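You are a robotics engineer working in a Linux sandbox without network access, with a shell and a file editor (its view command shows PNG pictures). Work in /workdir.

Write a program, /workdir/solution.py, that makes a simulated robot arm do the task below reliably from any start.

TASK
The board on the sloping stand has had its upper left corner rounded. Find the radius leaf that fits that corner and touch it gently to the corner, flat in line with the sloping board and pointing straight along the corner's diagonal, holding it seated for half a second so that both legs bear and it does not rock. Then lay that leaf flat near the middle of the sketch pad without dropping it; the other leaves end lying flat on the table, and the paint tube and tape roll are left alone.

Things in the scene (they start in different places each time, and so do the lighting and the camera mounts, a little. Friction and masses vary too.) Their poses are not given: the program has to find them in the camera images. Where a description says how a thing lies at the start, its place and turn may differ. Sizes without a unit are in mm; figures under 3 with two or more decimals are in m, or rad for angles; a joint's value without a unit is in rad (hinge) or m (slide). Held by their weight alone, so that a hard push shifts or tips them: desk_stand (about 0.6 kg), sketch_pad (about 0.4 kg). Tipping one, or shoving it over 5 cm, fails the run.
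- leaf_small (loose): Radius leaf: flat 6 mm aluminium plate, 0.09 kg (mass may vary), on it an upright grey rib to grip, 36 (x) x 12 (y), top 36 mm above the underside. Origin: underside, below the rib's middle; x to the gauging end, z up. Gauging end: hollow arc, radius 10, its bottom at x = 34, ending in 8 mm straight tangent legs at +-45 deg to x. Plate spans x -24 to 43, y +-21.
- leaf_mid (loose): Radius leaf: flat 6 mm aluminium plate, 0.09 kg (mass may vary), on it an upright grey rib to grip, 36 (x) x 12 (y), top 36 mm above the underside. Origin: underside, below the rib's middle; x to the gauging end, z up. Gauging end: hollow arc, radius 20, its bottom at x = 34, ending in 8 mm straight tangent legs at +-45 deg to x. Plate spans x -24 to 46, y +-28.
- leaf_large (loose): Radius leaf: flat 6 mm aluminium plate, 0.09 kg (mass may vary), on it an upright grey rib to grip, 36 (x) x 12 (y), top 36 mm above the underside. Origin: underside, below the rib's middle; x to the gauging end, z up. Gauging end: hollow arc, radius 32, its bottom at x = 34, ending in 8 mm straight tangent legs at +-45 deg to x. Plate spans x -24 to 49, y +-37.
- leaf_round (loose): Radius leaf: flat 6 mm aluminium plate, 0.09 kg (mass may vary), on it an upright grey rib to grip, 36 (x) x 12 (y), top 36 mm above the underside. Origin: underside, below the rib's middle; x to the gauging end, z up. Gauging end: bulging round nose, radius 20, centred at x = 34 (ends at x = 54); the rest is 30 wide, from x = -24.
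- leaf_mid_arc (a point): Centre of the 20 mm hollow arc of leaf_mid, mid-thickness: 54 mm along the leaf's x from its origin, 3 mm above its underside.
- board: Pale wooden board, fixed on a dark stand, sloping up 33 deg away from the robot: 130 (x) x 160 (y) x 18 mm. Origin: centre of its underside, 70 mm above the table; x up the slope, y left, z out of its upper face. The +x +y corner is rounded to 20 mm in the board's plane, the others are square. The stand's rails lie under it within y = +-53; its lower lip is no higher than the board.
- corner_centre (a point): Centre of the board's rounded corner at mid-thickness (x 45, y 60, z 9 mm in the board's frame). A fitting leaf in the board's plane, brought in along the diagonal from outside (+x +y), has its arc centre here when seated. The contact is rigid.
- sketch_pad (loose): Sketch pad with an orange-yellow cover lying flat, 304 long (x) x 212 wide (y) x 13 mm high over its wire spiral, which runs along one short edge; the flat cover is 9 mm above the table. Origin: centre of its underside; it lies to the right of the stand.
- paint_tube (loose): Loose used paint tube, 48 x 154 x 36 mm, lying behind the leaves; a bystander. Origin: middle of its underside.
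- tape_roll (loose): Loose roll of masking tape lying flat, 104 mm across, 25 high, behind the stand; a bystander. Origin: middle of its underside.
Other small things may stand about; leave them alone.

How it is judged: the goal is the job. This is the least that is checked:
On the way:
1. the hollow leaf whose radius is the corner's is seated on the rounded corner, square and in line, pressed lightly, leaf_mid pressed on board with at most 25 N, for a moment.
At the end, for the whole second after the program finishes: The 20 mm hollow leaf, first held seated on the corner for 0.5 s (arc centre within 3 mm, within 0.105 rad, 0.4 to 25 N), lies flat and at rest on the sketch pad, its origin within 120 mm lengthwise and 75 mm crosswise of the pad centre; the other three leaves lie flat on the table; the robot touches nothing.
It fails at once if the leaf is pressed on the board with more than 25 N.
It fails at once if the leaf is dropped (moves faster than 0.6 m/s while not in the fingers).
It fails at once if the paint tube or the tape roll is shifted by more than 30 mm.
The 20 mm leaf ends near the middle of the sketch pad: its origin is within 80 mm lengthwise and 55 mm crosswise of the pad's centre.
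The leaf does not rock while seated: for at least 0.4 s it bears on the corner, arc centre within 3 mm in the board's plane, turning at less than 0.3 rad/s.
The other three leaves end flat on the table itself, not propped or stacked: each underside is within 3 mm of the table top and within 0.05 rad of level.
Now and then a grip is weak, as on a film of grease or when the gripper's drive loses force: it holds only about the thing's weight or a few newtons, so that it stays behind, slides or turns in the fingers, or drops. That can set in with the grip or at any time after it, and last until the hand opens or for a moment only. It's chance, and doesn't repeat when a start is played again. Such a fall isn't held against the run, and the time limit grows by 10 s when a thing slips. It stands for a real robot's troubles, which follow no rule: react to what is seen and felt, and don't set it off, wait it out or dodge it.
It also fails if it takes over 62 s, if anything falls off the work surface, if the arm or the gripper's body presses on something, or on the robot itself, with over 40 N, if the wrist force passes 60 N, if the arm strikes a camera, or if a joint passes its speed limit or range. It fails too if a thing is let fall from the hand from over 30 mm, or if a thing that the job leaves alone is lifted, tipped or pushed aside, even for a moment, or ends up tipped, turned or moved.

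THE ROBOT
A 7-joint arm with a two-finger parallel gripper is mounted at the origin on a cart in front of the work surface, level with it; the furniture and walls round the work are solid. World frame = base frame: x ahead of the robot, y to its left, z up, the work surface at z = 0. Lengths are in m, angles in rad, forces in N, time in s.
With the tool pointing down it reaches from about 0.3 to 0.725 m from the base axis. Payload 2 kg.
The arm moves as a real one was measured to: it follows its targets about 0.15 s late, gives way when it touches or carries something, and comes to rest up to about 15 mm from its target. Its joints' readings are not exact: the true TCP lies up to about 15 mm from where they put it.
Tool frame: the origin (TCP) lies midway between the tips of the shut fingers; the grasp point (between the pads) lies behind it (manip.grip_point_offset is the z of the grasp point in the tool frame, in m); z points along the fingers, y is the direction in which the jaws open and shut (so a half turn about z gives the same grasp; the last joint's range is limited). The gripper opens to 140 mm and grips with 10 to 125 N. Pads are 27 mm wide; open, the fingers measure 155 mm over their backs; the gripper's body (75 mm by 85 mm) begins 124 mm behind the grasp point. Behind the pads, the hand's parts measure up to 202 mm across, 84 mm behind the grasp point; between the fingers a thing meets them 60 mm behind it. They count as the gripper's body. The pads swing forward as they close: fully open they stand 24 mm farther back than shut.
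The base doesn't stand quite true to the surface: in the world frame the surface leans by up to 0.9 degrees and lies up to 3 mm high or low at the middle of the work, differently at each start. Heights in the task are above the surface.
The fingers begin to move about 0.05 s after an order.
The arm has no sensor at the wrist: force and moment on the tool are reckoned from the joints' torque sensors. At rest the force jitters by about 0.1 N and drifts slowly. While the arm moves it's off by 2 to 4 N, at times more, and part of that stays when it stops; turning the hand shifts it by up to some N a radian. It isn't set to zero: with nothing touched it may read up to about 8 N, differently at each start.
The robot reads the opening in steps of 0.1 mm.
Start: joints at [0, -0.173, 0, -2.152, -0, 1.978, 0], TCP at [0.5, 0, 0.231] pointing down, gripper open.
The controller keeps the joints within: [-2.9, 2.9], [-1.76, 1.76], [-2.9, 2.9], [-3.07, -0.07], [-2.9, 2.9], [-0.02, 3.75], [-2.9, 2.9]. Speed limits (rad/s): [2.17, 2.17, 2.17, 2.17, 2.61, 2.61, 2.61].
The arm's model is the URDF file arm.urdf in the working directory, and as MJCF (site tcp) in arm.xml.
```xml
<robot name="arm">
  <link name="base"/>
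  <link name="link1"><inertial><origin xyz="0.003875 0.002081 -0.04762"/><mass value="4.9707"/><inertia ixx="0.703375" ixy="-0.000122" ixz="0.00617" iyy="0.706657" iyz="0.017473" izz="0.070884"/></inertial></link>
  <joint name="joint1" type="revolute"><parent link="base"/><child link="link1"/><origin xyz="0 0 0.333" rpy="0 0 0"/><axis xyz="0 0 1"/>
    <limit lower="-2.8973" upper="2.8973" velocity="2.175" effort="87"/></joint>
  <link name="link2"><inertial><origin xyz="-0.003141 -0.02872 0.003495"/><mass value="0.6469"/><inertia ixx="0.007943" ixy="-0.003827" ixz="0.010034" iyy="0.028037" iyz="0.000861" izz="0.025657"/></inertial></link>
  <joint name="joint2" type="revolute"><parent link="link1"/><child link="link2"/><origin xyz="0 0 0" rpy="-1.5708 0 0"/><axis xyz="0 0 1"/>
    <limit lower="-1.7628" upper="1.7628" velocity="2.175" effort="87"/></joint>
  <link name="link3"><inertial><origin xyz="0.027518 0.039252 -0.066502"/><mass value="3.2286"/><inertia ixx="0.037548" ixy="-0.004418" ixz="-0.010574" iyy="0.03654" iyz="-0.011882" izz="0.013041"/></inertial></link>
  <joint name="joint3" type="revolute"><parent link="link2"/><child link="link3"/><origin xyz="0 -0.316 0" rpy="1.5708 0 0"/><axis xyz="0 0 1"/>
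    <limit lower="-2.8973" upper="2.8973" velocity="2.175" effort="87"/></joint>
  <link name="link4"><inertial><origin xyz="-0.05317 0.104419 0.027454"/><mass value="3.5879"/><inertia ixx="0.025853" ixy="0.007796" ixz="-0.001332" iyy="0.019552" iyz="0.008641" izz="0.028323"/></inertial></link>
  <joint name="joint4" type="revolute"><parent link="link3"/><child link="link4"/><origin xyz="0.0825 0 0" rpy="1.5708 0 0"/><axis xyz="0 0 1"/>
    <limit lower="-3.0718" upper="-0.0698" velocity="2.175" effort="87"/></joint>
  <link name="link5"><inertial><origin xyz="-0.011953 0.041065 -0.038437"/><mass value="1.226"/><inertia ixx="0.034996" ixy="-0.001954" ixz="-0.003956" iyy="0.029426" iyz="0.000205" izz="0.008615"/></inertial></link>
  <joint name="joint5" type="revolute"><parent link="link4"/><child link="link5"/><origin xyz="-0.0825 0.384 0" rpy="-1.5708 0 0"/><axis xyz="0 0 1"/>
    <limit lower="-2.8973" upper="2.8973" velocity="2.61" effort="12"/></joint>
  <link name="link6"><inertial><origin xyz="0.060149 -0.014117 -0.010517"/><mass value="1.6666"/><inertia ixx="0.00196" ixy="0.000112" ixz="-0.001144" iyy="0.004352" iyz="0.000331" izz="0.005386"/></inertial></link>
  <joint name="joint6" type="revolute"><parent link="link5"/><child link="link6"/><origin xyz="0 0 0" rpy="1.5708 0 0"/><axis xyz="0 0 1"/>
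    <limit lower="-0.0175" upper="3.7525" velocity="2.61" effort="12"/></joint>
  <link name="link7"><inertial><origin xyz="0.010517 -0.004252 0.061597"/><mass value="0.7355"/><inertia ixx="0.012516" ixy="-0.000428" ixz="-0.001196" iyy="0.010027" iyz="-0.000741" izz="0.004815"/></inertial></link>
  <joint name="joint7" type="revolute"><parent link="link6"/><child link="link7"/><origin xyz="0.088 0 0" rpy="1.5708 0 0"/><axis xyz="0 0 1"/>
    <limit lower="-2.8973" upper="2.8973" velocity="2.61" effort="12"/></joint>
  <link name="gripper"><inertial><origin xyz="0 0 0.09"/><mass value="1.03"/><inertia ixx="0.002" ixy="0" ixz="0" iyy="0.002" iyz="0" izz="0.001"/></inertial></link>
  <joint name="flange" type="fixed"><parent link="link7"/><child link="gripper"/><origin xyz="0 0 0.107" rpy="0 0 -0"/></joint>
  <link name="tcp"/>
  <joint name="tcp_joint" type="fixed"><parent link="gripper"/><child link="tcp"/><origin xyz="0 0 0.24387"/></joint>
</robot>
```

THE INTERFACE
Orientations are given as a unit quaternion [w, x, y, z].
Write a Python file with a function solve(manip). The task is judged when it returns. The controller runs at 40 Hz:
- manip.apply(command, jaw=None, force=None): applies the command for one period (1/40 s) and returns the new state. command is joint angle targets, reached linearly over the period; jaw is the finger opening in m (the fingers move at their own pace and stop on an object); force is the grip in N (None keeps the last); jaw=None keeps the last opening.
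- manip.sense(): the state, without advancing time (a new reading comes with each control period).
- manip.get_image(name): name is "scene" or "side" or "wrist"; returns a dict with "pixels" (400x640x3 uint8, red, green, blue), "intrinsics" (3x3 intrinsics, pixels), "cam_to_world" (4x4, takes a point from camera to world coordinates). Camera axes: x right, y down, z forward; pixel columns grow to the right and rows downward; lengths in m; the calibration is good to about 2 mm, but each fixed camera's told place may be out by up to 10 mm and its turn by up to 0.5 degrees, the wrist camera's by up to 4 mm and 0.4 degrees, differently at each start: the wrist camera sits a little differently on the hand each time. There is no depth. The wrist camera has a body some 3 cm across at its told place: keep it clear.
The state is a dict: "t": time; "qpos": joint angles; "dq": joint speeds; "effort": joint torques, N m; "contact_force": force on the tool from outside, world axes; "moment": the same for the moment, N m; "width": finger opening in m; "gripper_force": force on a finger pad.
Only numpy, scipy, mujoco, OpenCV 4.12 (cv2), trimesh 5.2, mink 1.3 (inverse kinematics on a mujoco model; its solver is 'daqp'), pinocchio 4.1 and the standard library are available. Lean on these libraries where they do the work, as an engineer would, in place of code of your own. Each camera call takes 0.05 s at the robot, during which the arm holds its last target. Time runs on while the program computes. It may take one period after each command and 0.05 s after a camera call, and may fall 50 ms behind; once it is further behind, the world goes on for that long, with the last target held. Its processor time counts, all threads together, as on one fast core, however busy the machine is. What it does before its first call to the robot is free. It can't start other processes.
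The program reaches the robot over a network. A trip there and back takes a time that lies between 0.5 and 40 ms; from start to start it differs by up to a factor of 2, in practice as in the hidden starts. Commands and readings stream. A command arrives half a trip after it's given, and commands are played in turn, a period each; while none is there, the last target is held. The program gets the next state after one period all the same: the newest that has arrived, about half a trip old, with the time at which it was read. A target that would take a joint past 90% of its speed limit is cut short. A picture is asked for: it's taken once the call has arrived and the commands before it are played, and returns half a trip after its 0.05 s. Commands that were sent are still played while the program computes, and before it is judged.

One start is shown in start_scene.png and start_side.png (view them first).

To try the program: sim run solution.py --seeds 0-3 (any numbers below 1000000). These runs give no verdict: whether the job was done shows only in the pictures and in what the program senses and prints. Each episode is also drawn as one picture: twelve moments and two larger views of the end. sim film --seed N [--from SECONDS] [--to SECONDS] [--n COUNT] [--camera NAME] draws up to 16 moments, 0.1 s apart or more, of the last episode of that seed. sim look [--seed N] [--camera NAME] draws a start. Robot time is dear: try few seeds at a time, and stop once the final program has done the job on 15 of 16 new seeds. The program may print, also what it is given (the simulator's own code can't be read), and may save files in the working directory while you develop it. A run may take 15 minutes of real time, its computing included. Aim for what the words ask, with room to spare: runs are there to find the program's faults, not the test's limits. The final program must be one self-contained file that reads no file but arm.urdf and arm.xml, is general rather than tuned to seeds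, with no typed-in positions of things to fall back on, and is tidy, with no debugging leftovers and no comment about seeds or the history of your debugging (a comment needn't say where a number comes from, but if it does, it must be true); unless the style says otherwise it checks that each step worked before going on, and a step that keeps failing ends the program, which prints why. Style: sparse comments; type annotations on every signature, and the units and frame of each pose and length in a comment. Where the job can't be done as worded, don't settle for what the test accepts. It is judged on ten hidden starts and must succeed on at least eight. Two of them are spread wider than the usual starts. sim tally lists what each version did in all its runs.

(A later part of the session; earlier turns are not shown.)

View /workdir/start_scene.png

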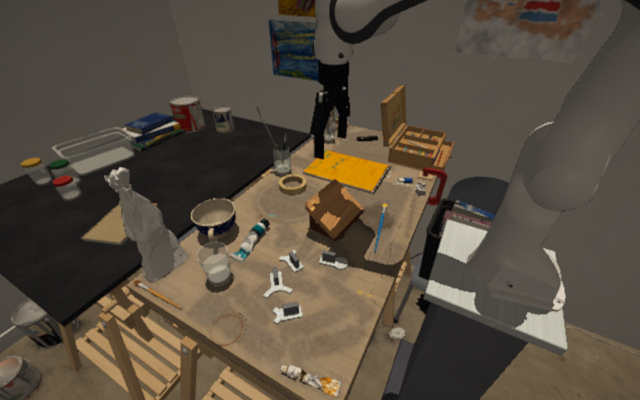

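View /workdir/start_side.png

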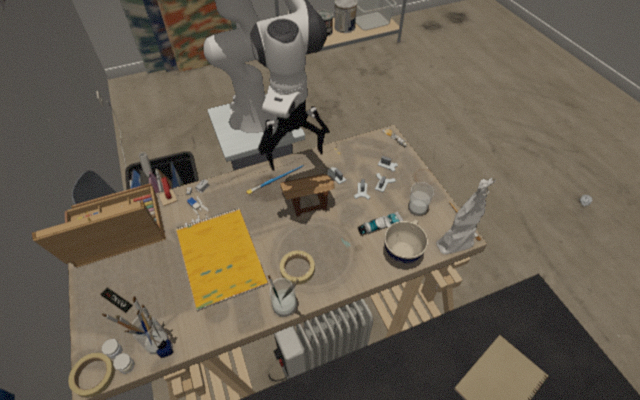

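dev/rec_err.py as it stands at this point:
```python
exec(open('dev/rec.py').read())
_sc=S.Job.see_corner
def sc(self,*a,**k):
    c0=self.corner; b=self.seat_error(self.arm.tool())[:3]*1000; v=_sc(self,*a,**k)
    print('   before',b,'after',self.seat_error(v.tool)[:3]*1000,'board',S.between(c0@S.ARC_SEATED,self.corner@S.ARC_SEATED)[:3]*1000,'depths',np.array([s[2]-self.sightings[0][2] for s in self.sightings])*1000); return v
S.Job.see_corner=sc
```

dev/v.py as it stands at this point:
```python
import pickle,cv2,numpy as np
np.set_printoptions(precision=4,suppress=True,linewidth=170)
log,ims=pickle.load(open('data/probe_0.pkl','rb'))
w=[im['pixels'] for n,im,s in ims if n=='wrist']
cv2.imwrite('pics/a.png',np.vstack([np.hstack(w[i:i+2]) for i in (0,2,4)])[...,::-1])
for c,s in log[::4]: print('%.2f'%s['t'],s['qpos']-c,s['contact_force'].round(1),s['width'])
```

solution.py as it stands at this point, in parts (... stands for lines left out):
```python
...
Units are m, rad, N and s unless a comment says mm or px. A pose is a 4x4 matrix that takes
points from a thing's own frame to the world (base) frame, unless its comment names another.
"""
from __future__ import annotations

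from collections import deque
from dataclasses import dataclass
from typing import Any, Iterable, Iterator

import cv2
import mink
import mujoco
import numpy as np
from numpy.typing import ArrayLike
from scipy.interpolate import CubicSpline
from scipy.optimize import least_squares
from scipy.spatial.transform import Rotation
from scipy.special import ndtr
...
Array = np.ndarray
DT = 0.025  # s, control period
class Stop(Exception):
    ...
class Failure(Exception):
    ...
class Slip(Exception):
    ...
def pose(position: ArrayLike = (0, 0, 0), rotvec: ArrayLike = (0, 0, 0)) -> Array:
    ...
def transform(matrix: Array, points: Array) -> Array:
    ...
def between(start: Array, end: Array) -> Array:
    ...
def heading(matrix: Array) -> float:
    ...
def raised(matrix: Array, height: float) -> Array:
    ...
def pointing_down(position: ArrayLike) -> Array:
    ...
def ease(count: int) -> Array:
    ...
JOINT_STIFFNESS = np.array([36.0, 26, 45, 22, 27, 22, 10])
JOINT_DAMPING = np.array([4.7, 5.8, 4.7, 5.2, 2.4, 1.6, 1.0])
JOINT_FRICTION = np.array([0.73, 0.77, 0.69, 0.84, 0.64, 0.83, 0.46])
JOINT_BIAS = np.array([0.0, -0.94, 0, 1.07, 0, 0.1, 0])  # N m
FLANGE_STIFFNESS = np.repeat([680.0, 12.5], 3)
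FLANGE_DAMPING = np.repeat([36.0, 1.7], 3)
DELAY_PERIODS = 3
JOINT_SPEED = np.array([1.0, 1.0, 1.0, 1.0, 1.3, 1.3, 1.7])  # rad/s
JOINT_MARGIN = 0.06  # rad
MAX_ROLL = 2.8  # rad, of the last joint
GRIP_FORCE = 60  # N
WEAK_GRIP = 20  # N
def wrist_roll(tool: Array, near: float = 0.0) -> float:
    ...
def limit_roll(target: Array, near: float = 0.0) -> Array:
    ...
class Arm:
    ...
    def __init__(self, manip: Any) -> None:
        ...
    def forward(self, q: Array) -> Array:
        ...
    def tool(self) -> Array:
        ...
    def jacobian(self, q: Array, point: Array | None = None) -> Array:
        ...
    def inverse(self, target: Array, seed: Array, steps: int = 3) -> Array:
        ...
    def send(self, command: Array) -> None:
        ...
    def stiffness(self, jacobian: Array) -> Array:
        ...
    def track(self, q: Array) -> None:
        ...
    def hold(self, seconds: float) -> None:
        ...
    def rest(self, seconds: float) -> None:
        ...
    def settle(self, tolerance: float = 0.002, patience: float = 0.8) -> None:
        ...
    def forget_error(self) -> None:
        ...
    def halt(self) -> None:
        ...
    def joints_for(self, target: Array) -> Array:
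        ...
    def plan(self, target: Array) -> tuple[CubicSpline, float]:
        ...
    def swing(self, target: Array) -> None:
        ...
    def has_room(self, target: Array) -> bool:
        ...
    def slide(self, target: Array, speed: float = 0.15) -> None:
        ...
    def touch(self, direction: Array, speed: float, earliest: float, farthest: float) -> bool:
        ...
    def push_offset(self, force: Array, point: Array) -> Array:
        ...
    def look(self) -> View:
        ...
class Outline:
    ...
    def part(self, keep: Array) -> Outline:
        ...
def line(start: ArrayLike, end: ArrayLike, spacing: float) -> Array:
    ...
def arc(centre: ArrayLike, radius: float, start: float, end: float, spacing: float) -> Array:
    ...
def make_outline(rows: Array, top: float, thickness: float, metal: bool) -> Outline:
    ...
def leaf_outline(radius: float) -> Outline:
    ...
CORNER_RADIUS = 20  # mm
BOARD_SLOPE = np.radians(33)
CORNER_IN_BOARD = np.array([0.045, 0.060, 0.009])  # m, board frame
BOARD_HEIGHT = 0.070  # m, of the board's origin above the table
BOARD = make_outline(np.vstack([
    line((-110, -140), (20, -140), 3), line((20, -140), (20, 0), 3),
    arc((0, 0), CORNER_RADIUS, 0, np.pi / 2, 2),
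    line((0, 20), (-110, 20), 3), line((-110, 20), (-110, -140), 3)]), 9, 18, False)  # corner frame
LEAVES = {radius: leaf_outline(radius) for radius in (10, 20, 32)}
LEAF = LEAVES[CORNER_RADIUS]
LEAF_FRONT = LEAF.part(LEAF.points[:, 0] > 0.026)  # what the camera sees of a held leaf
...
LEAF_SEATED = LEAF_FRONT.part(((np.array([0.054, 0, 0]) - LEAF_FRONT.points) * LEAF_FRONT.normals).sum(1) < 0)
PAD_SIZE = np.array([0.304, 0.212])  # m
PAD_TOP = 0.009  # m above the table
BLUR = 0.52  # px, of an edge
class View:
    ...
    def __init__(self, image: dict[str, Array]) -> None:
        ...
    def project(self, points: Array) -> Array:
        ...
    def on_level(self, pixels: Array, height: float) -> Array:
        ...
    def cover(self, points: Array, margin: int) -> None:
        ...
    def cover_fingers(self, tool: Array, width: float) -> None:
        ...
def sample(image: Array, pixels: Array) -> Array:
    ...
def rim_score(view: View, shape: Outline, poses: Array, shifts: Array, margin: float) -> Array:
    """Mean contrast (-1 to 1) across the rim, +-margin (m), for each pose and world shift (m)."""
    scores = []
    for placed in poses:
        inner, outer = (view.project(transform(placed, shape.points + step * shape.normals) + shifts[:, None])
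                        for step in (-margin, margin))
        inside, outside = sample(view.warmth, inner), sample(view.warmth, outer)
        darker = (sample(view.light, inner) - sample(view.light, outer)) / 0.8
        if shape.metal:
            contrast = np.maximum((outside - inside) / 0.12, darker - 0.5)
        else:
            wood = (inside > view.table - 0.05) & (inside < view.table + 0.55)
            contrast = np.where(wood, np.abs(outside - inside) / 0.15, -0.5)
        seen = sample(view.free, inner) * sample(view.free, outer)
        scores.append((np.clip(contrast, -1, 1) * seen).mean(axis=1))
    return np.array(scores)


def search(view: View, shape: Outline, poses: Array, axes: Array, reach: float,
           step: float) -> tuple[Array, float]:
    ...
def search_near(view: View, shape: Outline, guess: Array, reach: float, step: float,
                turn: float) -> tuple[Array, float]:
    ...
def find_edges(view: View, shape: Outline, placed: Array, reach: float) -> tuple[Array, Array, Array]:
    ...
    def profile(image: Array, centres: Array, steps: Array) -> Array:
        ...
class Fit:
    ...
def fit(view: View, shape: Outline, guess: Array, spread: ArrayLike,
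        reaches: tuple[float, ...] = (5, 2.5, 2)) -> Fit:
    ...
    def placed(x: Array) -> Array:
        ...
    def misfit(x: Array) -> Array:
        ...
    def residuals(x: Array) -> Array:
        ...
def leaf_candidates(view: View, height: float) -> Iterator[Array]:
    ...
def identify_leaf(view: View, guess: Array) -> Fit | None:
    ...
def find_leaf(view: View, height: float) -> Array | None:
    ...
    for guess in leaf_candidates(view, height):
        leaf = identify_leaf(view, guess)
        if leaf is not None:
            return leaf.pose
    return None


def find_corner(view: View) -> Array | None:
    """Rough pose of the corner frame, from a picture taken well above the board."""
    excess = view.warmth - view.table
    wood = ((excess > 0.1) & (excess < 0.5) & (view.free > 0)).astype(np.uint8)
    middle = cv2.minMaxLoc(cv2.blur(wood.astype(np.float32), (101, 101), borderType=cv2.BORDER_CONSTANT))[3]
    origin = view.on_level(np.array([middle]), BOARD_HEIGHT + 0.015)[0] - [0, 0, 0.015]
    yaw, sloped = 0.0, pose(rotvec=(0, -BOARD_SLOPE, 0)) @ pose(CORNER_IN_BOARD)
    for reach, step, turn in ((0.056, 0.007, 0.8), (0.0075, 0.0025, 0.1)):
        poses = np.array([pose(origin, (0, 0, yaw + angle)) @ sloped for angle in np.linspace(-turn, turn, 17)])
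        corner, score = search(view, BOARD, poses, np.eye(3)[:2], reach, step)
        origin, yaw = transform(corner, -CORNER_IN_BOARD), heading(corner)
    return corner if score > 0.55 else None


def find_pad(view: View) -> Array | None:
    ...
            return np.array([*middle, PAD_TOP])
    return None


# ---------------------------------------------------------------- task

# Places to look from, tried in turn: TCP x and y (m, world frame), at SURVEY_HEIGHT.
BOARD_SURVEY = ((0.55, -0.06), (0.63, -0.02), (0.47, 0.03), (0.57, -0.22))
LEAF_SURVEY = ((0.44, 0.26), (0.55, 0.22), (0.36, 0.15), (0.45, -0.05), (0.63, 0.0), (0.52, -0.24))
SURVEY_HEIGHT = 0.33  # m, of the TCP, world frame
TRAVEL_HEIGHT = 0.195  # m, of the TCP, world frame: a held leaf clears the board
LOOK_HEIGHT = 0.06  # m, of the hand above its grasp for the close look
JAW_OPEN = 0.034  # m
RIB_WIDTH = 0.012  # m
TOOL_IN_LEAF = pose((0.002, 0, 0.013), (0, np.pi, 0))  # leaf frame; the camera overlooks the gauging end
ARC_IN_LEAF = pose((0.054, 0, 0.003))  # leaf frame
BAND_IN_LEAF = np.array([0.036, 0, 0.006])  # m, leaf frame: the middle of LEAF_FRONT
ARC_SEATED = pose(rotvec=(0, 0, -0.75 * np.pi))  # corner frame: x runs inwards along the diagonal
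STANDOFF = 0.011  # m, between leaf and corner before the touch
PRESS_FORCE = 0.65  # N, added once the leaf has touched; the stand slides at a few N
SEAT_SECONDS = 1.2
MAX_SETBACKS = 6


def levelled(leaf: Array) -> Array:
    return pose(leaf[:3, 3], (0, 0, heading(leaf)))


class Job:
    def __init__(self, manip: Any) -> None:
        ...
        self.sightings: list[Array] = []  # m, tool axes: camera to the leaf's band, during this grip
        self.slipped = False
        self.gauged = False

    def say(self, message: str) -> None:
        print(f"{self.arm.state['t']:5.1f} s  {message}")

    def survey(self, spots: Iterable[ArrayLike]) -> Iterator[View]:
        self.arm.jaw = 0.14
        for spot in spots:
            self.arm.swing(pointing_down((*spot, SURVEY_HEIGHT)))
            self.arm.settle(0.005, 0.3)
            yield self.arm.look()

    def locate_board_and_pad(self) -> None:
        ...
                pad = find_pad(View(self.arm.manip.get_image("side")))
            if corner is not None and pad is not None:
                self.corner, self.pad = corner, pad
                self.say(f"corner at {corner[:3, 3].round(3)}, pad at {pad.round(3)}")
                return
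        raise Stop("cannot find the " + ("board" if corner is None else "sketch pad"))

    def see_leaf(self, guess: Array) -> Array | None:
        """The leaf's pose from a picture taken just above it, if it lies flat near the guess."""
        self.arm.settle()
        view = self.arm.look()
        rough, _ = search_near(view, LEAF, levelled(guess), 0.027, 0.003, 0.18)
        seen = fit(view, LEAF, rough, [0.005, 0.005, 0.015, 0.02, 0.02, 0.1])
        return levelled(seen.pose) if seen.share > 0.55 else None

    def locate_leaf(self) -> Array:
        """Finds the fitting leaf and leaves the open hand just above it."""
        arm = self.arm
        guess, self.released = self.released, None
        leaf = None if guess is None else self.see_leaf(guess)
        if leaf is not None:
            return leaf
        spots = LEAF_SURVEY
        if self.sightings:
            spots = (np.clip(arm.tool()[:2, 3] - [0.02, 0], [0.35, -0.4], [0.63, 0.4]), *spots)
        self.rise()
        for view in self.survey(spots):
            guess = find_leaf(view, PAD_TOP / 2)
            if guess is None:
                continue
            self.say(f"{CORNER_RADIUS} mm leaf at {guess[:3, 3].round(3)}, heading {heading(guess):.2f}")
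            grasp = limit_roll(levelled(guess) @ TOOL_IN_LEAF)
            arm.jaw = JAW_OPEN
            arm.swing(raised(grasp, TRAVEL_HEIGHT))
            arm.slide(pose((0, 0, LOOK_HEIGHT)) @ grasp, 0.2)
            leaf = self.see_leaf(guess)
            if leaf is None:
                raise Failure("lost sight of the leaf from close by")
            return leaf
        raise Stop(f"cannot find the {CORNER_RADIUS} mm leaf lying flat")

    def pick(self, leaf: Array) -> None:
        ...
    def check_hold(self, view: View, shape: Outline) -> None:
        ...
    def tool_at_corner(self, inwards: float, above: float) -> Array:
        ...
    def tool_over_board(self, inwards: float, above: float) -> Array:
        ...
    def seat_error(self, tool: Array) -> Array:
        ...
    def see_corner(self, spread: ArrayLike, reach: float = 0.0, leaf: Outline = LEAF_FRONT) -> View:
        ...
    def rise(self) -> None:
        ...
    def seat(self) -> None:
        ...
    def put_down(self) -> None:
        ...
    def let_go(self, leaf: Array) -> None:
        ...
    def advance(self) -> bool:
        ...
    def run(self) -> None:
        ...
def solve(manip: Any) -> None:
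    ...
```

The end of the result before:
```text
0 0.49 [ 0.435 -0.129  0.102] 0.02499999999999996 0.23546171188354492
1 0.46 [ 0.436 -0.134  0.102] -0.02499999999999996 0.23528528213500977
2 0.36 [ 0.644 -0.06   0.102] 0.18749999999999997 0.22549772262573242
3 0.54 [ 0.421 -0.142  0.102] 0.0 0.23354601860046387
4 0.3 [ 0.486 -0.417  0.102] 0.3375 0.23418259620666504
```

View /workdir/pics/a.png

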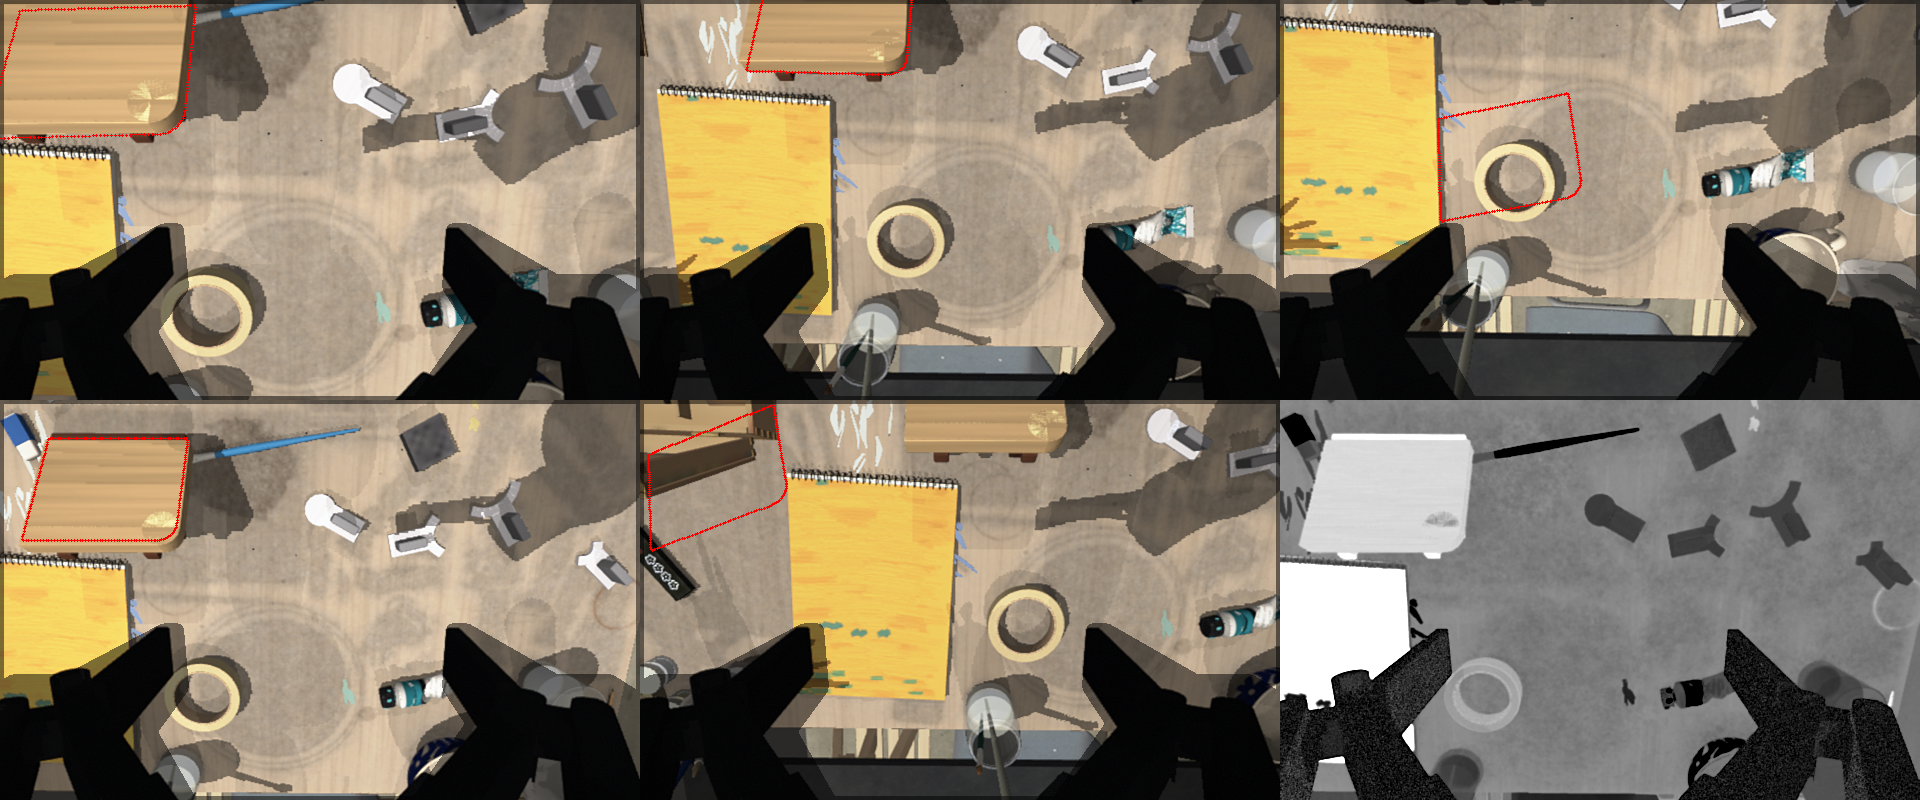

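```bash
cd /workdir; python - <<'E'
exec(open('dev/ed.py').read())
sub(("""        inner, outer = (view.project(transform(placed, shape.points + step * shape.normals) + shifts[:, None])
                        for step in (-margin, margin))
""","""        # Where a side face shows, the background begins beyond its lower edge.
        eye = transform(np.linalg.inv(placed), view.camera[:3, 3])
        shows = ((eye - shape.points) * shape.normals).sum(axis=1, keepdims=True) > 0
        rims = (shape.points - margin * shape.normals,
                shape.points + margin * shape.normals - shows * [0, 0, shape.thickness])
        inner, outer = (view.project(transform(placed, rim) + shifts[:, None]) for rim in rims)
"""),
('''def find_corner(view: View) -> Array | None:
    """Rough pose of the corner frame, from a picture taken well above the board."""''','''def find_corner(view: View) -> tuple[Array, float]:
    """Rough pose of the corner frame, from a picture taken well above the board, and its score."""'''),
("    return corner if score > 0.55 else None\n","    return corner, score\n"),
("BOARD_SURVEY = ((0.55, -0.06), (0.63, -0.02), (0.47, 0.03), (0.57, -0.22))","BOARD_SURVEY = ((0.55, -0.06), (0.43, 0.0), (0.65, 0.0), (0.52, -0.24), (0.5, 0.24))"),
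)
block("    def survey(","    def see_leaf(",'''    def look_from(self, spot: ArrayLike) -> View:
        """A picture from high over a spot (x, y in m, world frame), or as near as is in easy reach."""
        self.arm.jaw = 0.14
        self.arm.swing(pointing_down((*np.clip(spot, [0.35, -0.35], [0.65, 0.35]), SURVEY_HEIGHT)))
        self.arm.settle(0.005, 0.3)
        return self.arm.look()

    def locate_board_and_pad(self) -> None:
        score, pad = 0.0, None
        for spot in BOARD_SURVEY:
            view = self.look_from(spot)
            if pad is None:
                pad = find_pad(view)
            if score < SURE_OF_BOARD:
                self.corner, score = find_corner(view)
            if SURE_OF_BOARD / 2 < score < SURE_OF_BOARD:
                self.corner, score = find_corner(self.look_from(transform(self.corner, -CORNER_IN_BOARD)[:2]))
            if pad is None:
                pad = find_pad(View(self.arm.manip.get_image("side")))
            if score >= SURE_OF_BOARD and pad is not None:
                self.pad = pad
                self.say(f"corner at {self.corner[:3, 3].round(3)}, pad at {pad.round(3)}")
                return
        raise Stop("cannot find the " + ("sketch pad" if pad is None else "board"))

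''')
sub(("MAX_SETBACKS = 6\n","SURE_OF_BOARD = 0.62  # least rim score\nMAX_SETBACKS = 6\n"),
("(np.clip(arm.tool()[:2, 3] - [0.02, 0], [0.35, -0.4], [0.63, 0.4]), *spots)","(arm.tool()[:2, 3] - [0.02, 0], *spots)"),
("        for view in self.survey(spots):\n            guess = find_leaf(view, PAD_TOP / 2)","        for spot in spots:\n            guess = find_leaf(self.look_from(spot), PAD_TOP / 2)"),
("Any, Iterable, Iterator","Any, Iterator"))
E
python - <<'E'
exec(open('dev/tb.py').read())
for r in range(30):
    log,ims,fits=load(r); o=[]
    for i in (range(len(ims)) if r==28 else [1] if r==29 else [0]):
        if ims[i][0]=='wrist':
            T,sc=S.find_corner(mkview(ims,i)); o.append((round(sc,2),T[:2,3].round(3)))
    print(r,o)
E
cat > dev/rec_sv.py <<'E'
exec(open('dev/rec.py').read())
_fc=S.find_corner
def fc(v):
    r=_fc(v); print('score %.2f yaw %.2f'%(r[1],S.heading(r[0])),end=' '); return r
S.find_corner=fc
def run(self):
    self.locate_board_and_pad()
    for n,spot in enumerate(S.LEAF_SURVEY):
        g=S.find_leaf(self.look_from(spot),.0045)
        if g is not None: print('leaf view',n,g[:2,3],round(S.heading(g),2)); S.Job.pick(self,g); return
    print('NO LEAF')
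S.Job.run=run
_pick=lambda *a:None
E
sim run dev/rec_sv.py --seeds 300-323 | grep -v -e drawn -e printed -e peaks | tr -d '\n' | sed 's/seed /\n/g; s/  */ /g; s/of it while the program computed//g'
```

```text
0 [(0.86, array([0.483, 0.045]))]
1 [(0.8, array([0.563, 0.027]))]
2 [(0.86, array([0.482, 0.045]))]
3 [(1.0, array([0.515, 0.069]))]
4 [(0.97, array([ 0.721, -0.035]))]
5 [(0.97, array([0.601, 0.058]))]
6 [(0.89, array([0.479, 0.068]))]
7 [(1.0, array([0.534, 0.035]))]
8 [(0.91, array([ 0.649, -0.017]))]
9 [(0.97, array([0.66 , 0.027]))]
10 [(0.86, array([0.528, 0.004]))]
11 [(0.99, array([ 0.529, -0.043]))]
12 [(0.81, array([ 0.461, -0.003]))]
13 [(1.0, array([ 0.549, -0.01 ]))]
14 [(0.98, array([ 0.519, -0.004]))]
15 [(0.87, array([ 0.49 , -0.029]))]
16 [(0.99, array([0.506, 0.006]))]
17 [(0.86, array([ 0.68 , -0.082]))]
18 [(0.99, array([0.506, 0.006]))]
19 [(0.81, array([ 0.461, -0.003]))]
20 [(0.98, array([ 0.519, -0.004]))]
21 [(1.0, array([ 0.549, -0.01 ]))]
22 [(0.87, array([ 0.49 , -0.029]))]
23 [(0.86, array([ 0.68 , -0.082]))]
24 [(0.75, array([0.487, 0.033]))]
25 [(1.0, array([0.53 , 0.064]))]
26 [(0.96, array([ 0.575, -0.068]))]
27 [(0.76, array([0.479, 0.064]))]
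28 [(0.5, array([ 0.435, -0.129])), (0.54, array([ 0.436, -0.142])), (0.36, array([ 0.641, -0.064])), (0.86, array([ 0.424, -0.144])), (0.32, array([ 0.485, -0.411]))]
29 [(0.91, array([ 0.646, -0.012]))]

300: ran (5.13 s, 1.22 s ) score 0.86 yaw -0.12 1.1 s corner at [0.516 0.047 0.102], pad at [ 0.564 -0.221 0.009] leaf view 0 [0.497 0.304] 1.62 CLEAR 0.216 saved run 33
301: ran (5.21 s, 1.32 s ) score 0.78 yaw 0.16 1.2 s corner at [0.589 0.002 0.102], pad at [ 0.556 -0.312 0.009] leaf view 0 [0.496 0.341] 0.88 CLEAR 0.279 saved run 30
302: ran (5.58 s, 1.68 s ) score 0.84 yaw 0.02 1.1 s corner at [0.643 0.046 0.102], pad at [ 0.558 -0.232 0.009] leaf view 0 [0.317 0.337] 0.57 CLEAR 0.322 saved run 31
303: ran (5.13 s, 1.25 s ) score 1.00 yaw -0.20 1.1 s corner at [0.615 0.042 0.102], pad at [ 0.552 -0.257 0.009] leaf view 0 [0.457 0.331] -1.35 CLEAR 0.243 saved run 32
304: ran (5.63 s, 1.75 s ) score 0.87 yaw 0.02 1.5 s corner at [ 0.53 -0.009 0.102], pad at [ 0.534 -0.316 0.009] leaf view 0 [0.389 0.295] 0.93 CLEAR 0.260 saved run 34
305: ran (5.08 s, 1.14 s ) score 0.96 yaw 0.01 1.1 s corner at [ 0.499 -0.026 0.102], pad at [ 0.571 -0.294 0.009] leaf view 0 [0.46 0.165] 0.17 CLEAR 0.124 saved run 35
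306: ran (4.58 s, 0.69 s ) score 0.96 yaw 0.14 1.0 s corner at [0.589 0.086 0.102], pad at [ 0.564 -0.25 0.009] leaf view 0 [0.349 0.313] 1.83 CLEAR 0.243 saved run 37
307: ran (5.03 s, 1.14 s ) score 0.74 yaw 0.00 1.0 s corner at [0.472 0.087 0.102], pad at [ 0.528 -0.232 0.009] leaf view 0 [0.471 0.242] -2.0 CLEAR 0.099 saved run 36
308: ran (5.15 s, 1.24 s ) score 0.96 yaw -0.20 1.0 s corner at [0.669 0.05 0.102], pad at [ 0.53 -0.335 0.009] leaf view 0 [0.527 0.194] 1.97 CLEAR 0.105 saved run 38
309: ran (5.16 s, 1.27 s ) score 0.92 yaw 0.02 1.0 s corner at [0.507 0.017 0.102], pad at [ 0.534 -0.307 0.009] leaf view 0 [0.444 0.183] -2.95 CLEAR 0.105 saved run 39
310: ran (5.52 s, 1.58 s ) score 1.00 yaw -0.14 1.6 s corner at [0.633 0.01 0.102], pad at [ 0.547 -0.26 0.009] leaf view 0 [0.435 0.129] 1.92 CLEAR 0.111 saved run 41
311: ran (5.64 s, 1.71 s ) score 0.98 yaw 0.04 1.4 s corner at [0.625 0.03 0.102], pad at [ 0.532 -0.258 0.009] leaf view 0 [0.462 0.188] -1.86 CLEAR 0.125 saved run 40
312: ran (5.1 s, 1.22 s ) score 0.82 yaw -0.22 1.0 s corner at [0.645 0.055 0.102], pad at [ 0.563 -0.34 0.009] leaf view 0 [0.44 0.233] 1.42 CLEAR 0.148 saved run 42
313: ran (4.98 s, 1.04 s ) score 0.99 yaw -0.05 1.0 s corner at [ 0.483 -0.03 0.102], pad at [ 0.561 -0.341 0.009] leaf view 0 [0.439 0.312] 1.86 CLEAR 0.296 saved run 43
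314: ran (4.86 s, 0.97 s ) score 0.90 yaw 0.00 1.0 s corner at [0.558 0.068 0.102], pad at [ 0.534 -0.228 0.009] leaf view 0 [0.405 0.208] -0.18 CLEAR 0.099 saved run 44
315: ran (4.94 s, 1.02 s ) score 0.92 yaw 0.05 1.0 s corner at [0.466 0.019 0.102], pad at [ 0.57 -0.32 0.009] leaf view 0 [0.485 0.308] 2.81 CLEAR 0.217 saved run 45
316: ran (5.21 s, 1.27 s ) score 0.72 yaw -0.01 1.0 s corner at [0.64 0.02 0.102], pad at [ 0.552 -0.282 0.009] leaf view 0 [0.498 0.126] -0.19 CLEAR 0.065 saved run 46
317: ran (4.9 s, 1.02 s ) score 0.99 yaw 0.11 1.0 s corner at [0.584 0.086 0.102], pad at [ 0.565 -0.338 0.009] leaf view 0 [0.38 0.368] -1.74 CLEAR 0.263 saved run 47
318: ran (4.85 s, 0.97 s ) score 0.99 yaw -0.19 1.0 s corner at [ 0.629 -0.015 0.102], pad at [ 0.572 -0.291 0.009] leaf view 0 [0.529 0.268] -0.57 CLEAR 0.212 saved run 48
319: ran (5.02 s, 1.08 s ) score 0.95 yaw -0.10 1.0 s corner at [ 0.513 -0.054 0.102], pad at [ 0.546 -0.338 0.009] leaf view 0 [0.42 0.255] 2.44 CLEAR 0.247 saved run 49
320: ran (4.67 s, 0.78 s ) score 0.96 yaw 0.14 1.0 s corner at [0.572 0.034 0.102], pad at [ 0.536 -0.248 0.009] leaf view 0 [0.491 0.138] 2.6 CLEAR 0.061 saved run 50
321: ran (4.76 s, 0.82 s ) score 0.68 yaw 0.07 1.0 s corner at [ 0.458 -0. 0.102], pad at [ 0.567 -0.283 0.009] leaf view 0 [0.494 0.074] -2.18 CLEAR 0.040 saved run 51
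322: ran (5.31 s, 1.43 s ) score 0.99 yaw -0.12 1.6 s corner at [0.559 0.015 0.102], pad at [ 0.564 -0.348 0.009] leaf view 0 [0.398 0.256] -0.73 CLEAR 0.191 saved run 52
323: ran (4.88 s, 0.99 s ) score 0.92 yaw 0.09 1.0 s corner at [ 0.533 -0.057 0.102], pad at [ 0.523 -0.322 0.009] leaf view 0 [0.428 0.149] 2.48 CLEAR 0.162 saved run 5324 run
```

```bash
cd /workdir; sim run solution.py --seeds 207 | grep -v -e drawn -e printed; sim run solution.py --seeds 400-407 | grep -v -e drawn -e printed
```

```text
seed 207: ran (40.17 s, 1.82 s of it while the program computed)
  peaks (forces smoothed over 0.04 s; joint_speed as a share of its limit): {'wrist_N': 5.77, 'joint_speed': 0.78}
      2.3 s  corner at [ 0.424 -0.137  0.102], pad at [ 0.623 -0.347  0.009]
      4.3 s  20 mm leaf at [0.448 0.146 0.006], heading 1.78
     21.1 s  the leaf is not seated: 1.6 mm and 0.003 rad out
     29.9 s  held seated, seen 0.6 mm and 0.004 rad out
     38.9 s  done: the leaf lies on the pad
1 run
seed 400: ran (29.1 s, 1.24 s of it while the program computed)
  peaks (forces smoothed over 0.04 s; joint_speed as a share of its limit): {'wrist_N': 6.35, 'joint_speed': 0.77}
      1.1 s  corner at [ 0.572 -0.088  0.102], pad at [ 0.543 -0.345  0.009]
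      2.7 s  20 mm leaf at [0.499 0.074 0.011], heading 1.15
     20.4 s  held seated, seen 0.5 mm and 0.005 rad out
     27.8 s  done: the leaf lies on the pad
seed 401: ran (28.87 s, 1.69 s of it while the program computed)
  peaks (forces smoothed over 0.04 s; joint_speed as a share of its limit): {'wrist_N': 5.65, 'joint_speed': 0.77}
      1.1 s  corner at [0.566 0.011 0.102], pad at [ 0.559 -0.282  0.009]
      2.9 s  20 mm leaf at [0.426 0.261 0.006], heading -0.99
     20.1 s  held seated, seen 0.3 mm and 0.003 rad out
     27.6 s  done: the leaf lies on the pad
seed 402: ran (28.72 s, 1.26 s of it while the program computed)
  peaks (forces smoothed over 0.04 s; joint_speed as a share of its limit): {'wrist_N': 4.75, 'joint_speed': 0.76}
      1.1 s  corner at [0.6   0.064 0.102], pad at [ 0.537 -0.214  0.009]
      2.8 s  20 mm leaf at [0.447 0.11  0.004], heading -0.70
     20.3 s  held seated, seen 0.4 mm and 0.002 rad out
     27.4 s  done: the leaf lies on the pad
seed 403: ran (27.29 s, 1.33 s of it while the program computed)
  peaks (forces smoothed over 0.04 s; joint_speed as a share of its limit): {'wrist_N': 4.92, 'joint_speed': 0.77}
      1.1 s  corner at [0.637 0.022 0.102], pad at [ 0.555 -0.259  0.009]
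      2.8 s  20 mm leaf at [0.499 0.258 0.001], heading 1.94
     19.0 s  held seated, seen 0.4 mm and 0.007 rad out
     26.0 s  done: the leaf lies on the pad
seed 404: ran (39.6 s, 1.63 s of it while the program computed)
  peaks (forces smoothed over 0.04 s; joint_speed as a share of its limit): {'wrist_N': 9.36, 'joint_speed': 0.8}
      1.0 s  corner at [0.635 0.06  0.102], pad at [ 0.55  -0.272  0.009]
      2.7 s  20 mm leaf at [0.421 0.081 0.002], heading 1.55
     10.9 s  the grip has given way
     31.2 s  held seated, seen 0.2 mm and 0.003 rad out
     38.3 s  done: the leaf lies on the pad
seed 405: ran (30.18 s, 1.43 s of it while the program computed)
  peaks (forces smoothed over 0.04 s; joint_speed as a share of its limit): {'wrist_N': 6.81, 'joint_speed': 0.77}
      1.1 s  corner at [ 0.48  -0.02   0.102], pad at [ 0.544 -0.327  0.009]
      2.7 s  20 mm leaf at [0.455 0.139 0.007], heading 0.19
     20.9 s  held seated, seen 0.5 mm and 0.004 rad out
     28.8 s  done: the leaf lies on the pad
seed 406: ran (28.2 s, 1.48 s of it while the program computed)
  peaks (forces smoothed over 0.04 s; joint_speed as a share of its limit): {'wrist_N': 5.04, 'joint_speed': 0.77}
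      1.0 s  corner at [0.551 0.003 0.102], pad at [ 0.57  -0.264  0.009]
      2.7 s  20 mm leaf at [0.35  0.29  0.005], heading 2.50
     19.5 s  held seated, seen 0.4 mm and 0.003 rad out
     26.9 s  done: the leaf lies on the pad
seed 407: ran (26.92 s, 1.35 s of it while the program computed)
  peaks (forces smoothed over 0.04 s; joint_speed as a share of its limit): {'wrist_N': 7.43, 'joint_speed': 0.52}
      1.2 s  corner at [0.468 0.075 0.102], pad at [ 0.546 -0.239  0.009]
      2.9 s  20 mm leaf at [0.384 0.225 0.001], heading -2.83
     18.1 s  held seated, seen 0.6 mm and 0.003 rad out
     25.6 s  done: the leaf lies on the pad
8 run
```

```bash
cd /workdir; sim run solution.py --seeds 408-415 | grep -v -e drawn -e printed; python - <<'E'
import cv2,glob,numpy as np
r=[cv2.imread(glob.glob('pics/film_*_%d.png'%s)[0])[675:] for s in range(400,416)]
r=[cv2.resize(np.hstack([x[:,100:500],x[70:,600:].repeat(1,0)[:380].copy() if False else x[:,620:1200]]),None,fx=.62,fy=.62,interpolation=cv2.INTER_AREA) for x in r]
r+= [np.zeros_like(r[0])]*2
cv2.imwrite('pics/a.png',np.vstack([np.hstack(r[i:i+3]) for i in range(0,18,3)]))
E
sim film --seed 405 --from 18 --to 21.5 --n 8 --camera wrist; sim tally | tail -8
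```

View /workdir/pics/a.png

View /workdir/pics/part_5_405.png

```text
seed 408: ran (27.59 s, 1.43 s of it while the program computed)
  peaks (forces smoothed over 0.04 s; joint_speed as a share of its limit): {'wrist_N': 6.16, 'joint_speed': 0.78}
      1.1 s  corner at [ 0.659 -0.019  0.102], pad at [ 0.577 -0.285  0.009]
      2.8 s  20 mm leaf at [0.506 0.287 0.005], heading -1.80
     19.1 s  held seated, seen 0.7 mm and 0.003 rad out
     26.3 s  done: the leaf lies on the pad
seed 409: ran (35.42 s, 1.35 s of it while the program computed)
  peaks (forces smoothed over 0.04 s; joint_speed as a share of its limit): {'wrist_N': 12.13, 'joint_speed': 0.76}
      1.1 s  corner at [0.49  0.046 0.102], pad at [ 0.545 -0.286  0.009]
      2.9 s  20 mm leaf at [0.457 0.377 0.002], heading 0.28
      9.9 s  the grip has given way
     26.4 s  held seated, seen 0.2 mm and 0.004 rad out
     34.1 s  done: the leaf lies on the pad
seed 410: ran (27.93 s, 1.38 s of it while the program computed)
  peaks (forces smoothed over 0.04 s; joint_speed as a share of its limit): {'wrist_N': 5.72, 'joint_speed': 0.78}
      1.0 s  corner at [ 0.63  -0.017  0.102], pad at [ 0.558 -0.279  0.009]
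      2.7 s  20 mm leaf at [0.535 0.25  0.008], heading -2.07
     19.3 s  held seated, seen 0.2 mm and 0.003 rad out
     26.6 s  done: the leaf lies on the pad
seed 411: ran (30.71 s, 1.05 s of it while the program computed)
  peaks (forces smoothed over 0.04 s; joint_speed as a share of its limit): {'wrist_N': 5.73, 'joint_speed': 0.77}
      1.2 s  corner at [0.504 0.016 0.102], pad at [ 0.585 -0.341  0.009]
      2.9 s  20 mm leaf at [0.528 0.126 0.006], heading 0.64
     21.1 s  held seated, seen 0.3 mm and 0.004 rad out
     29.4 s  done: the leaf lies on the pad
seed 412: ran (31.71 s, 1.14 s of it while the program computed)
  peaks (forces smoothed over 0.04 s; joint_speed as a share of its limit): {'wrist_N': 6.36, 'joint_speed': 0.76}
      1.0 s  corner at [ 0.55  -0.017  0.102], pad at [ 0.624 -0.349  0.009]
      2.6 s  20 mm leaf at [0.446 0.056 0.008], heading -0.06
     21.4 s  held seated, seen 0.3 mm and 0.005 rad out
     30.4 s  done: the leaf lies on the pad
seed 413: ran (28.45 s, 0.92 s of it while the program computed)
  peaks (forces smoothed over 0.04 s; joint_speed as a share of its limit): {'wrist_N': 4.67, 'joint_speed': 0.77}
      1.0 s  corner at [ 0.608 -0.055  0.102], pad at [ 0.539 -0.314  0.009]
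      2.6 s  20 mm leaf at [0.466 0.159 0.004], heading -0.56
     20.0 s  held seated, seen 0.4 mm and 0.004 rad out
     27.1 s  done: the leaf lies on the pad
seed 414: ran (30.27 s, 1.33 s of it while the program computed)
  peaks (forces smoothed over 0.04 s; joint_speed as a share of its limit): {'wrist_N': 5.58, 'joint_speed': 0.77}
      1.0 s  corner at [ 0.587 -0.028  0.102], pad at [ 0.58  -0.289  0.009]
      2.6 s  20 mm leaf at [0.4   0.324 0.002], heading 0.90
     21.7 s  held seated, seen 0.2 mm and 0.003 rad out
     29.0 s  done: the leaf lies on the pad
seed 415: ran (28.87 s, 1.69 s of it while the program computed)
  peaks (forces smoothed over 0.04 s; joint_speed as a share of its limit): {'wrist_N': 6.93, 'joint_speed': 0.77}
      1.2 s  corner at [0.505 0.089 0.102], pad at [ 0.537 -0.199  0.009]
      2.9 s  20 mm leaf at [0.522 0.237 0.002], heading -1.55
     20.2 s  held seated, seen 0.3 mm and 0.007 rad out
     27.5 s  done: the leaf lies on the pad
8 run
picture: /workdir/pics/part_5_405.png
version 6, dev/rec.py: 11 runs, on seeds 10-15,17-21; peak wrist force 7 N, highest fall 1 mm, largest shift of a thing to be left alone 0 mm
version 7, dev/rec_drop.py: 1 runs, on seeds 16; peak wrist force 5 N, highest fall 3 mm, largest shift of a thing to be left alone 0 mm
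version 8, dev/rec_touch.py: 6 runs, on seeds 16-21; peak wrist force 7 N, highest fall 0 mm, largest shift of a thing to be left alone 0 mm
version 9, solution.py: 16 runs, on seeds 100-115; peak wrist force 8 N, highest fall 2 mm, largest shift of a thing to be left alone 0 mm
version 10, dev/rec_err.py: 6 runs, on seeds 108-111,203,207; peak wrist force 8 N, highest fall 0 mm, largest shift of a thing to be left alone 0 mm
version 11, solution.py: 8 runs, on seeds 200-207; peak wrist force 8 N, highest fall 0 mm, largest shift of a thing to be left alone 0 mm
version 12, dev/rec_sv.py: 24 runs, on seeds 300-323; peak wrist force 3 N, highest fall 0 mm, largest shift of a thing to be left alone 0 mm
version 13, solution.py as it stands: 17 runs, on seeds 207,400-415; peak wrist force 12 N, highest fall 0 mm, largest shift of a thing to be left alone 0 mm
```

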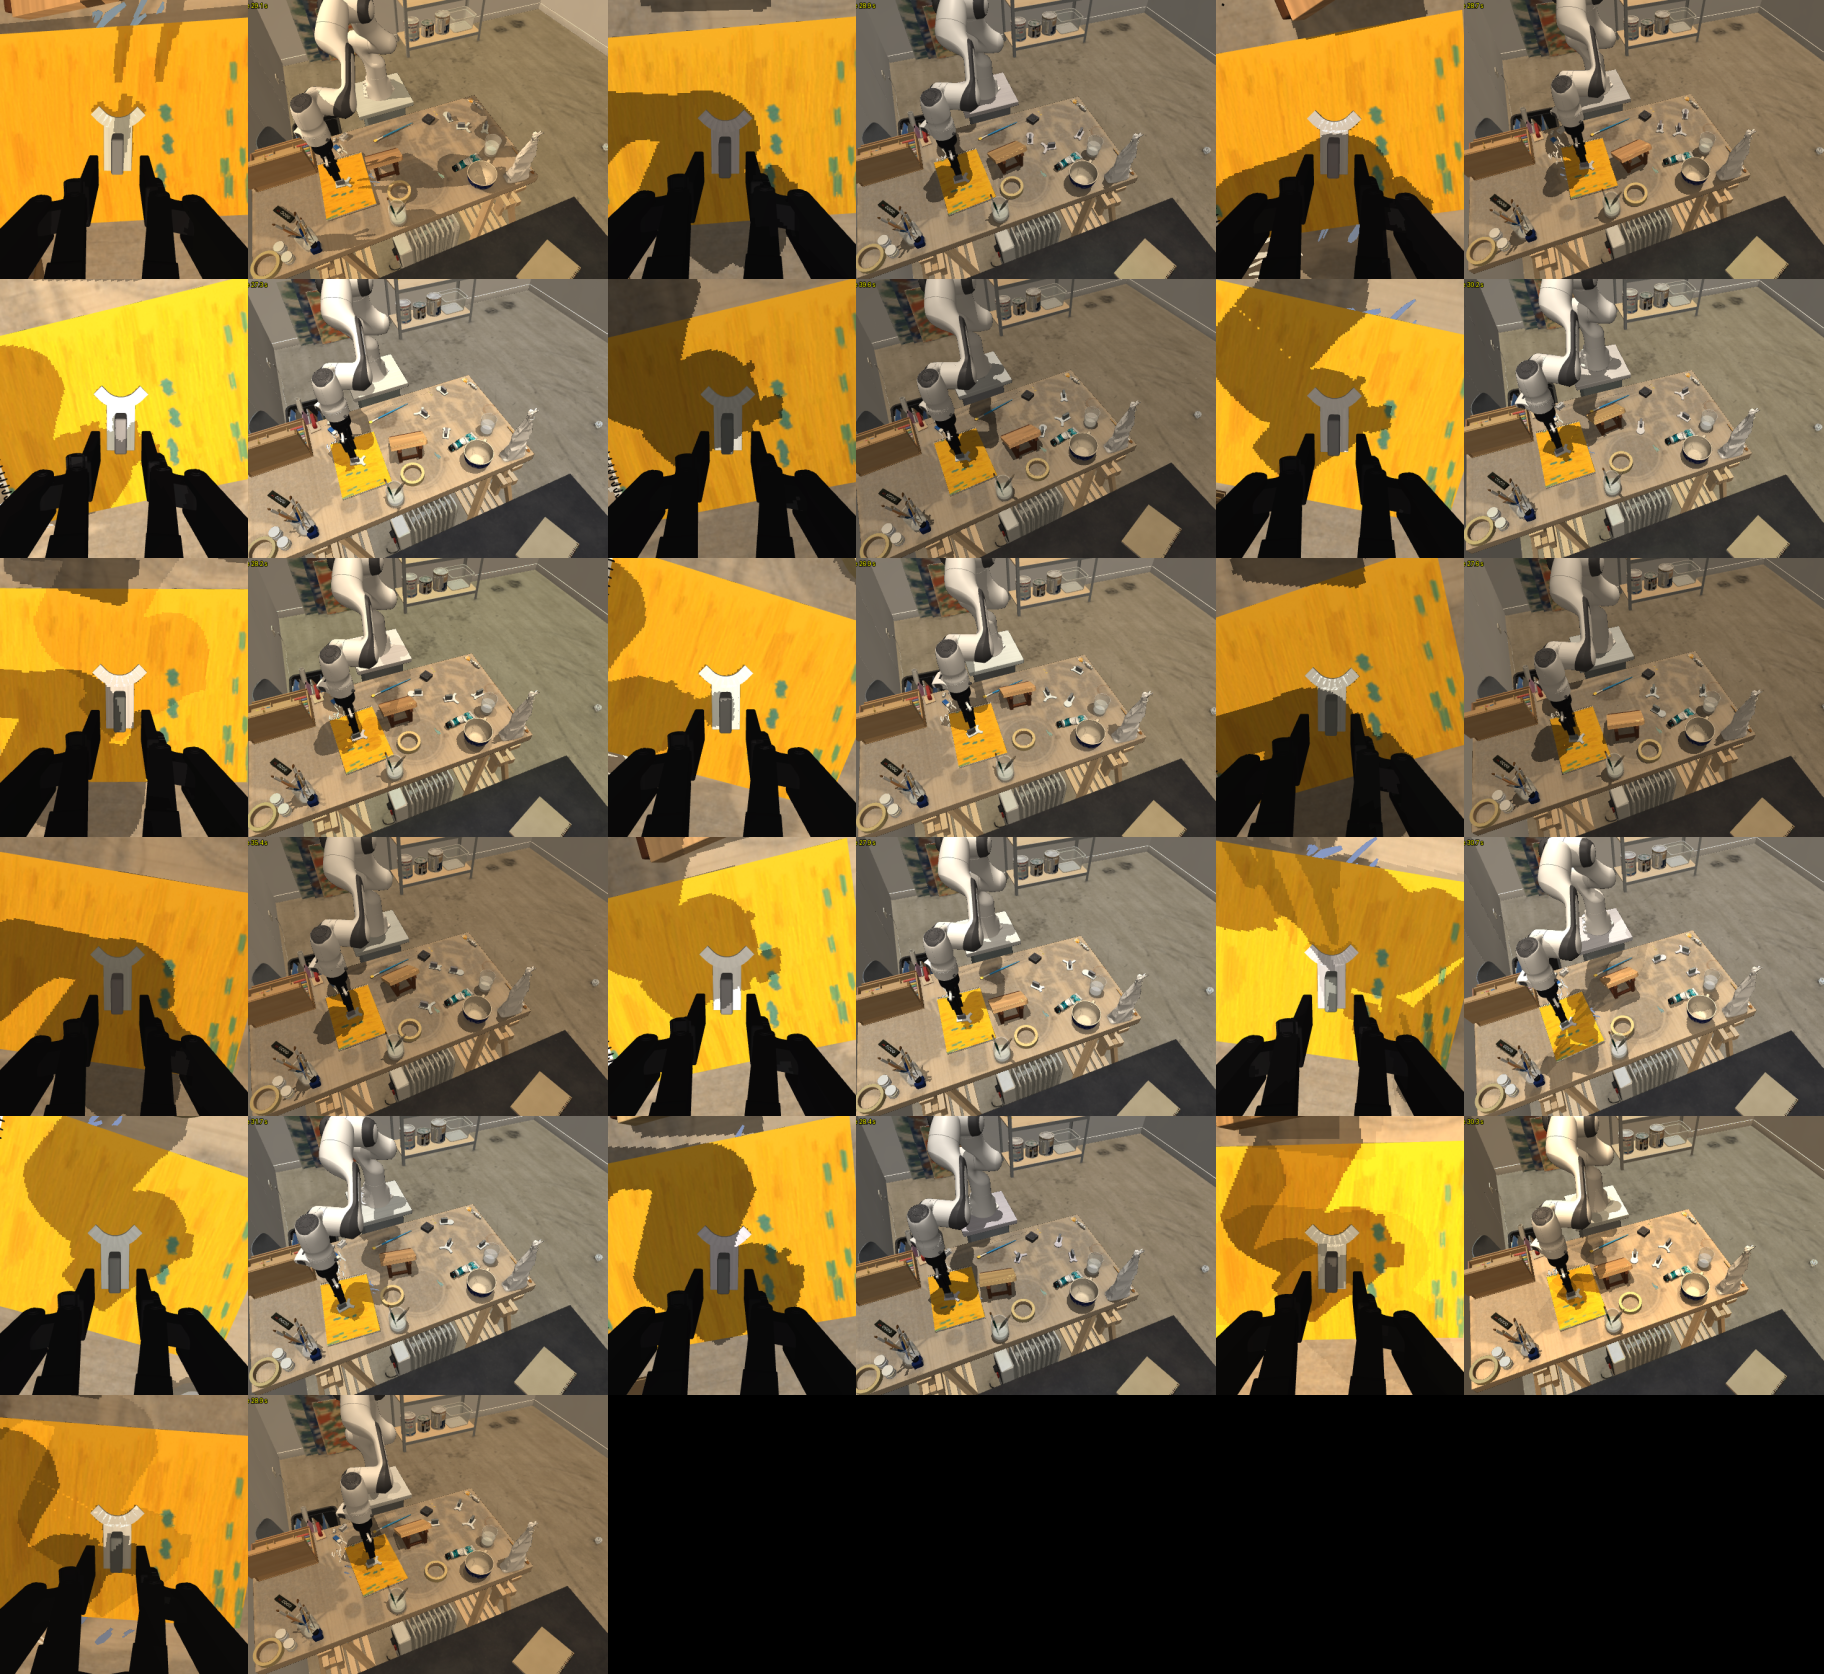

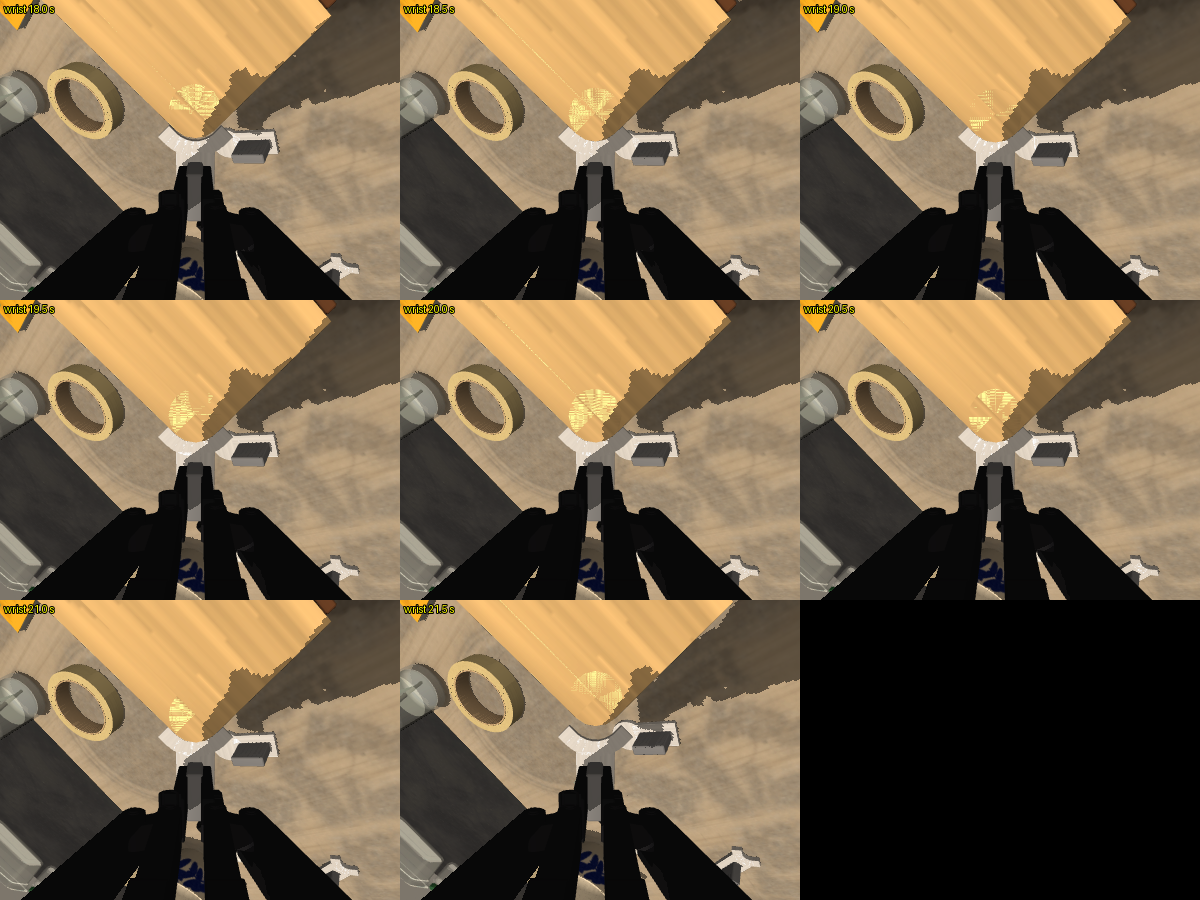

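```bash
cd /workdir; grep -n -e DEV -e dbg -e 'open(' -e 'print(' solution.py; wc -l solution.py; python - <<'E'
import ast
t=ast.parse(open('solution.py').read())
print([f.name for f in ast.walk(t) if isinstance(f,ast.FunctionDef) and (f.returns is None or any(a.annotation is None and a.arg!='self' for a in f.args.args))])
E
sim tally | tail -1
```

```text
663:        print(f"{self.arm.state['t']:5.1f} s  {message}")
911:        print(f"stopped: {reason}")
911 solution.py
[]
version 13, solution.py as it stands: 17 runs, on seeds 207,400-415; peak wrist force 12 N, highest fall 0 mm, largest shift of a thing to be left alone 0 mm
```

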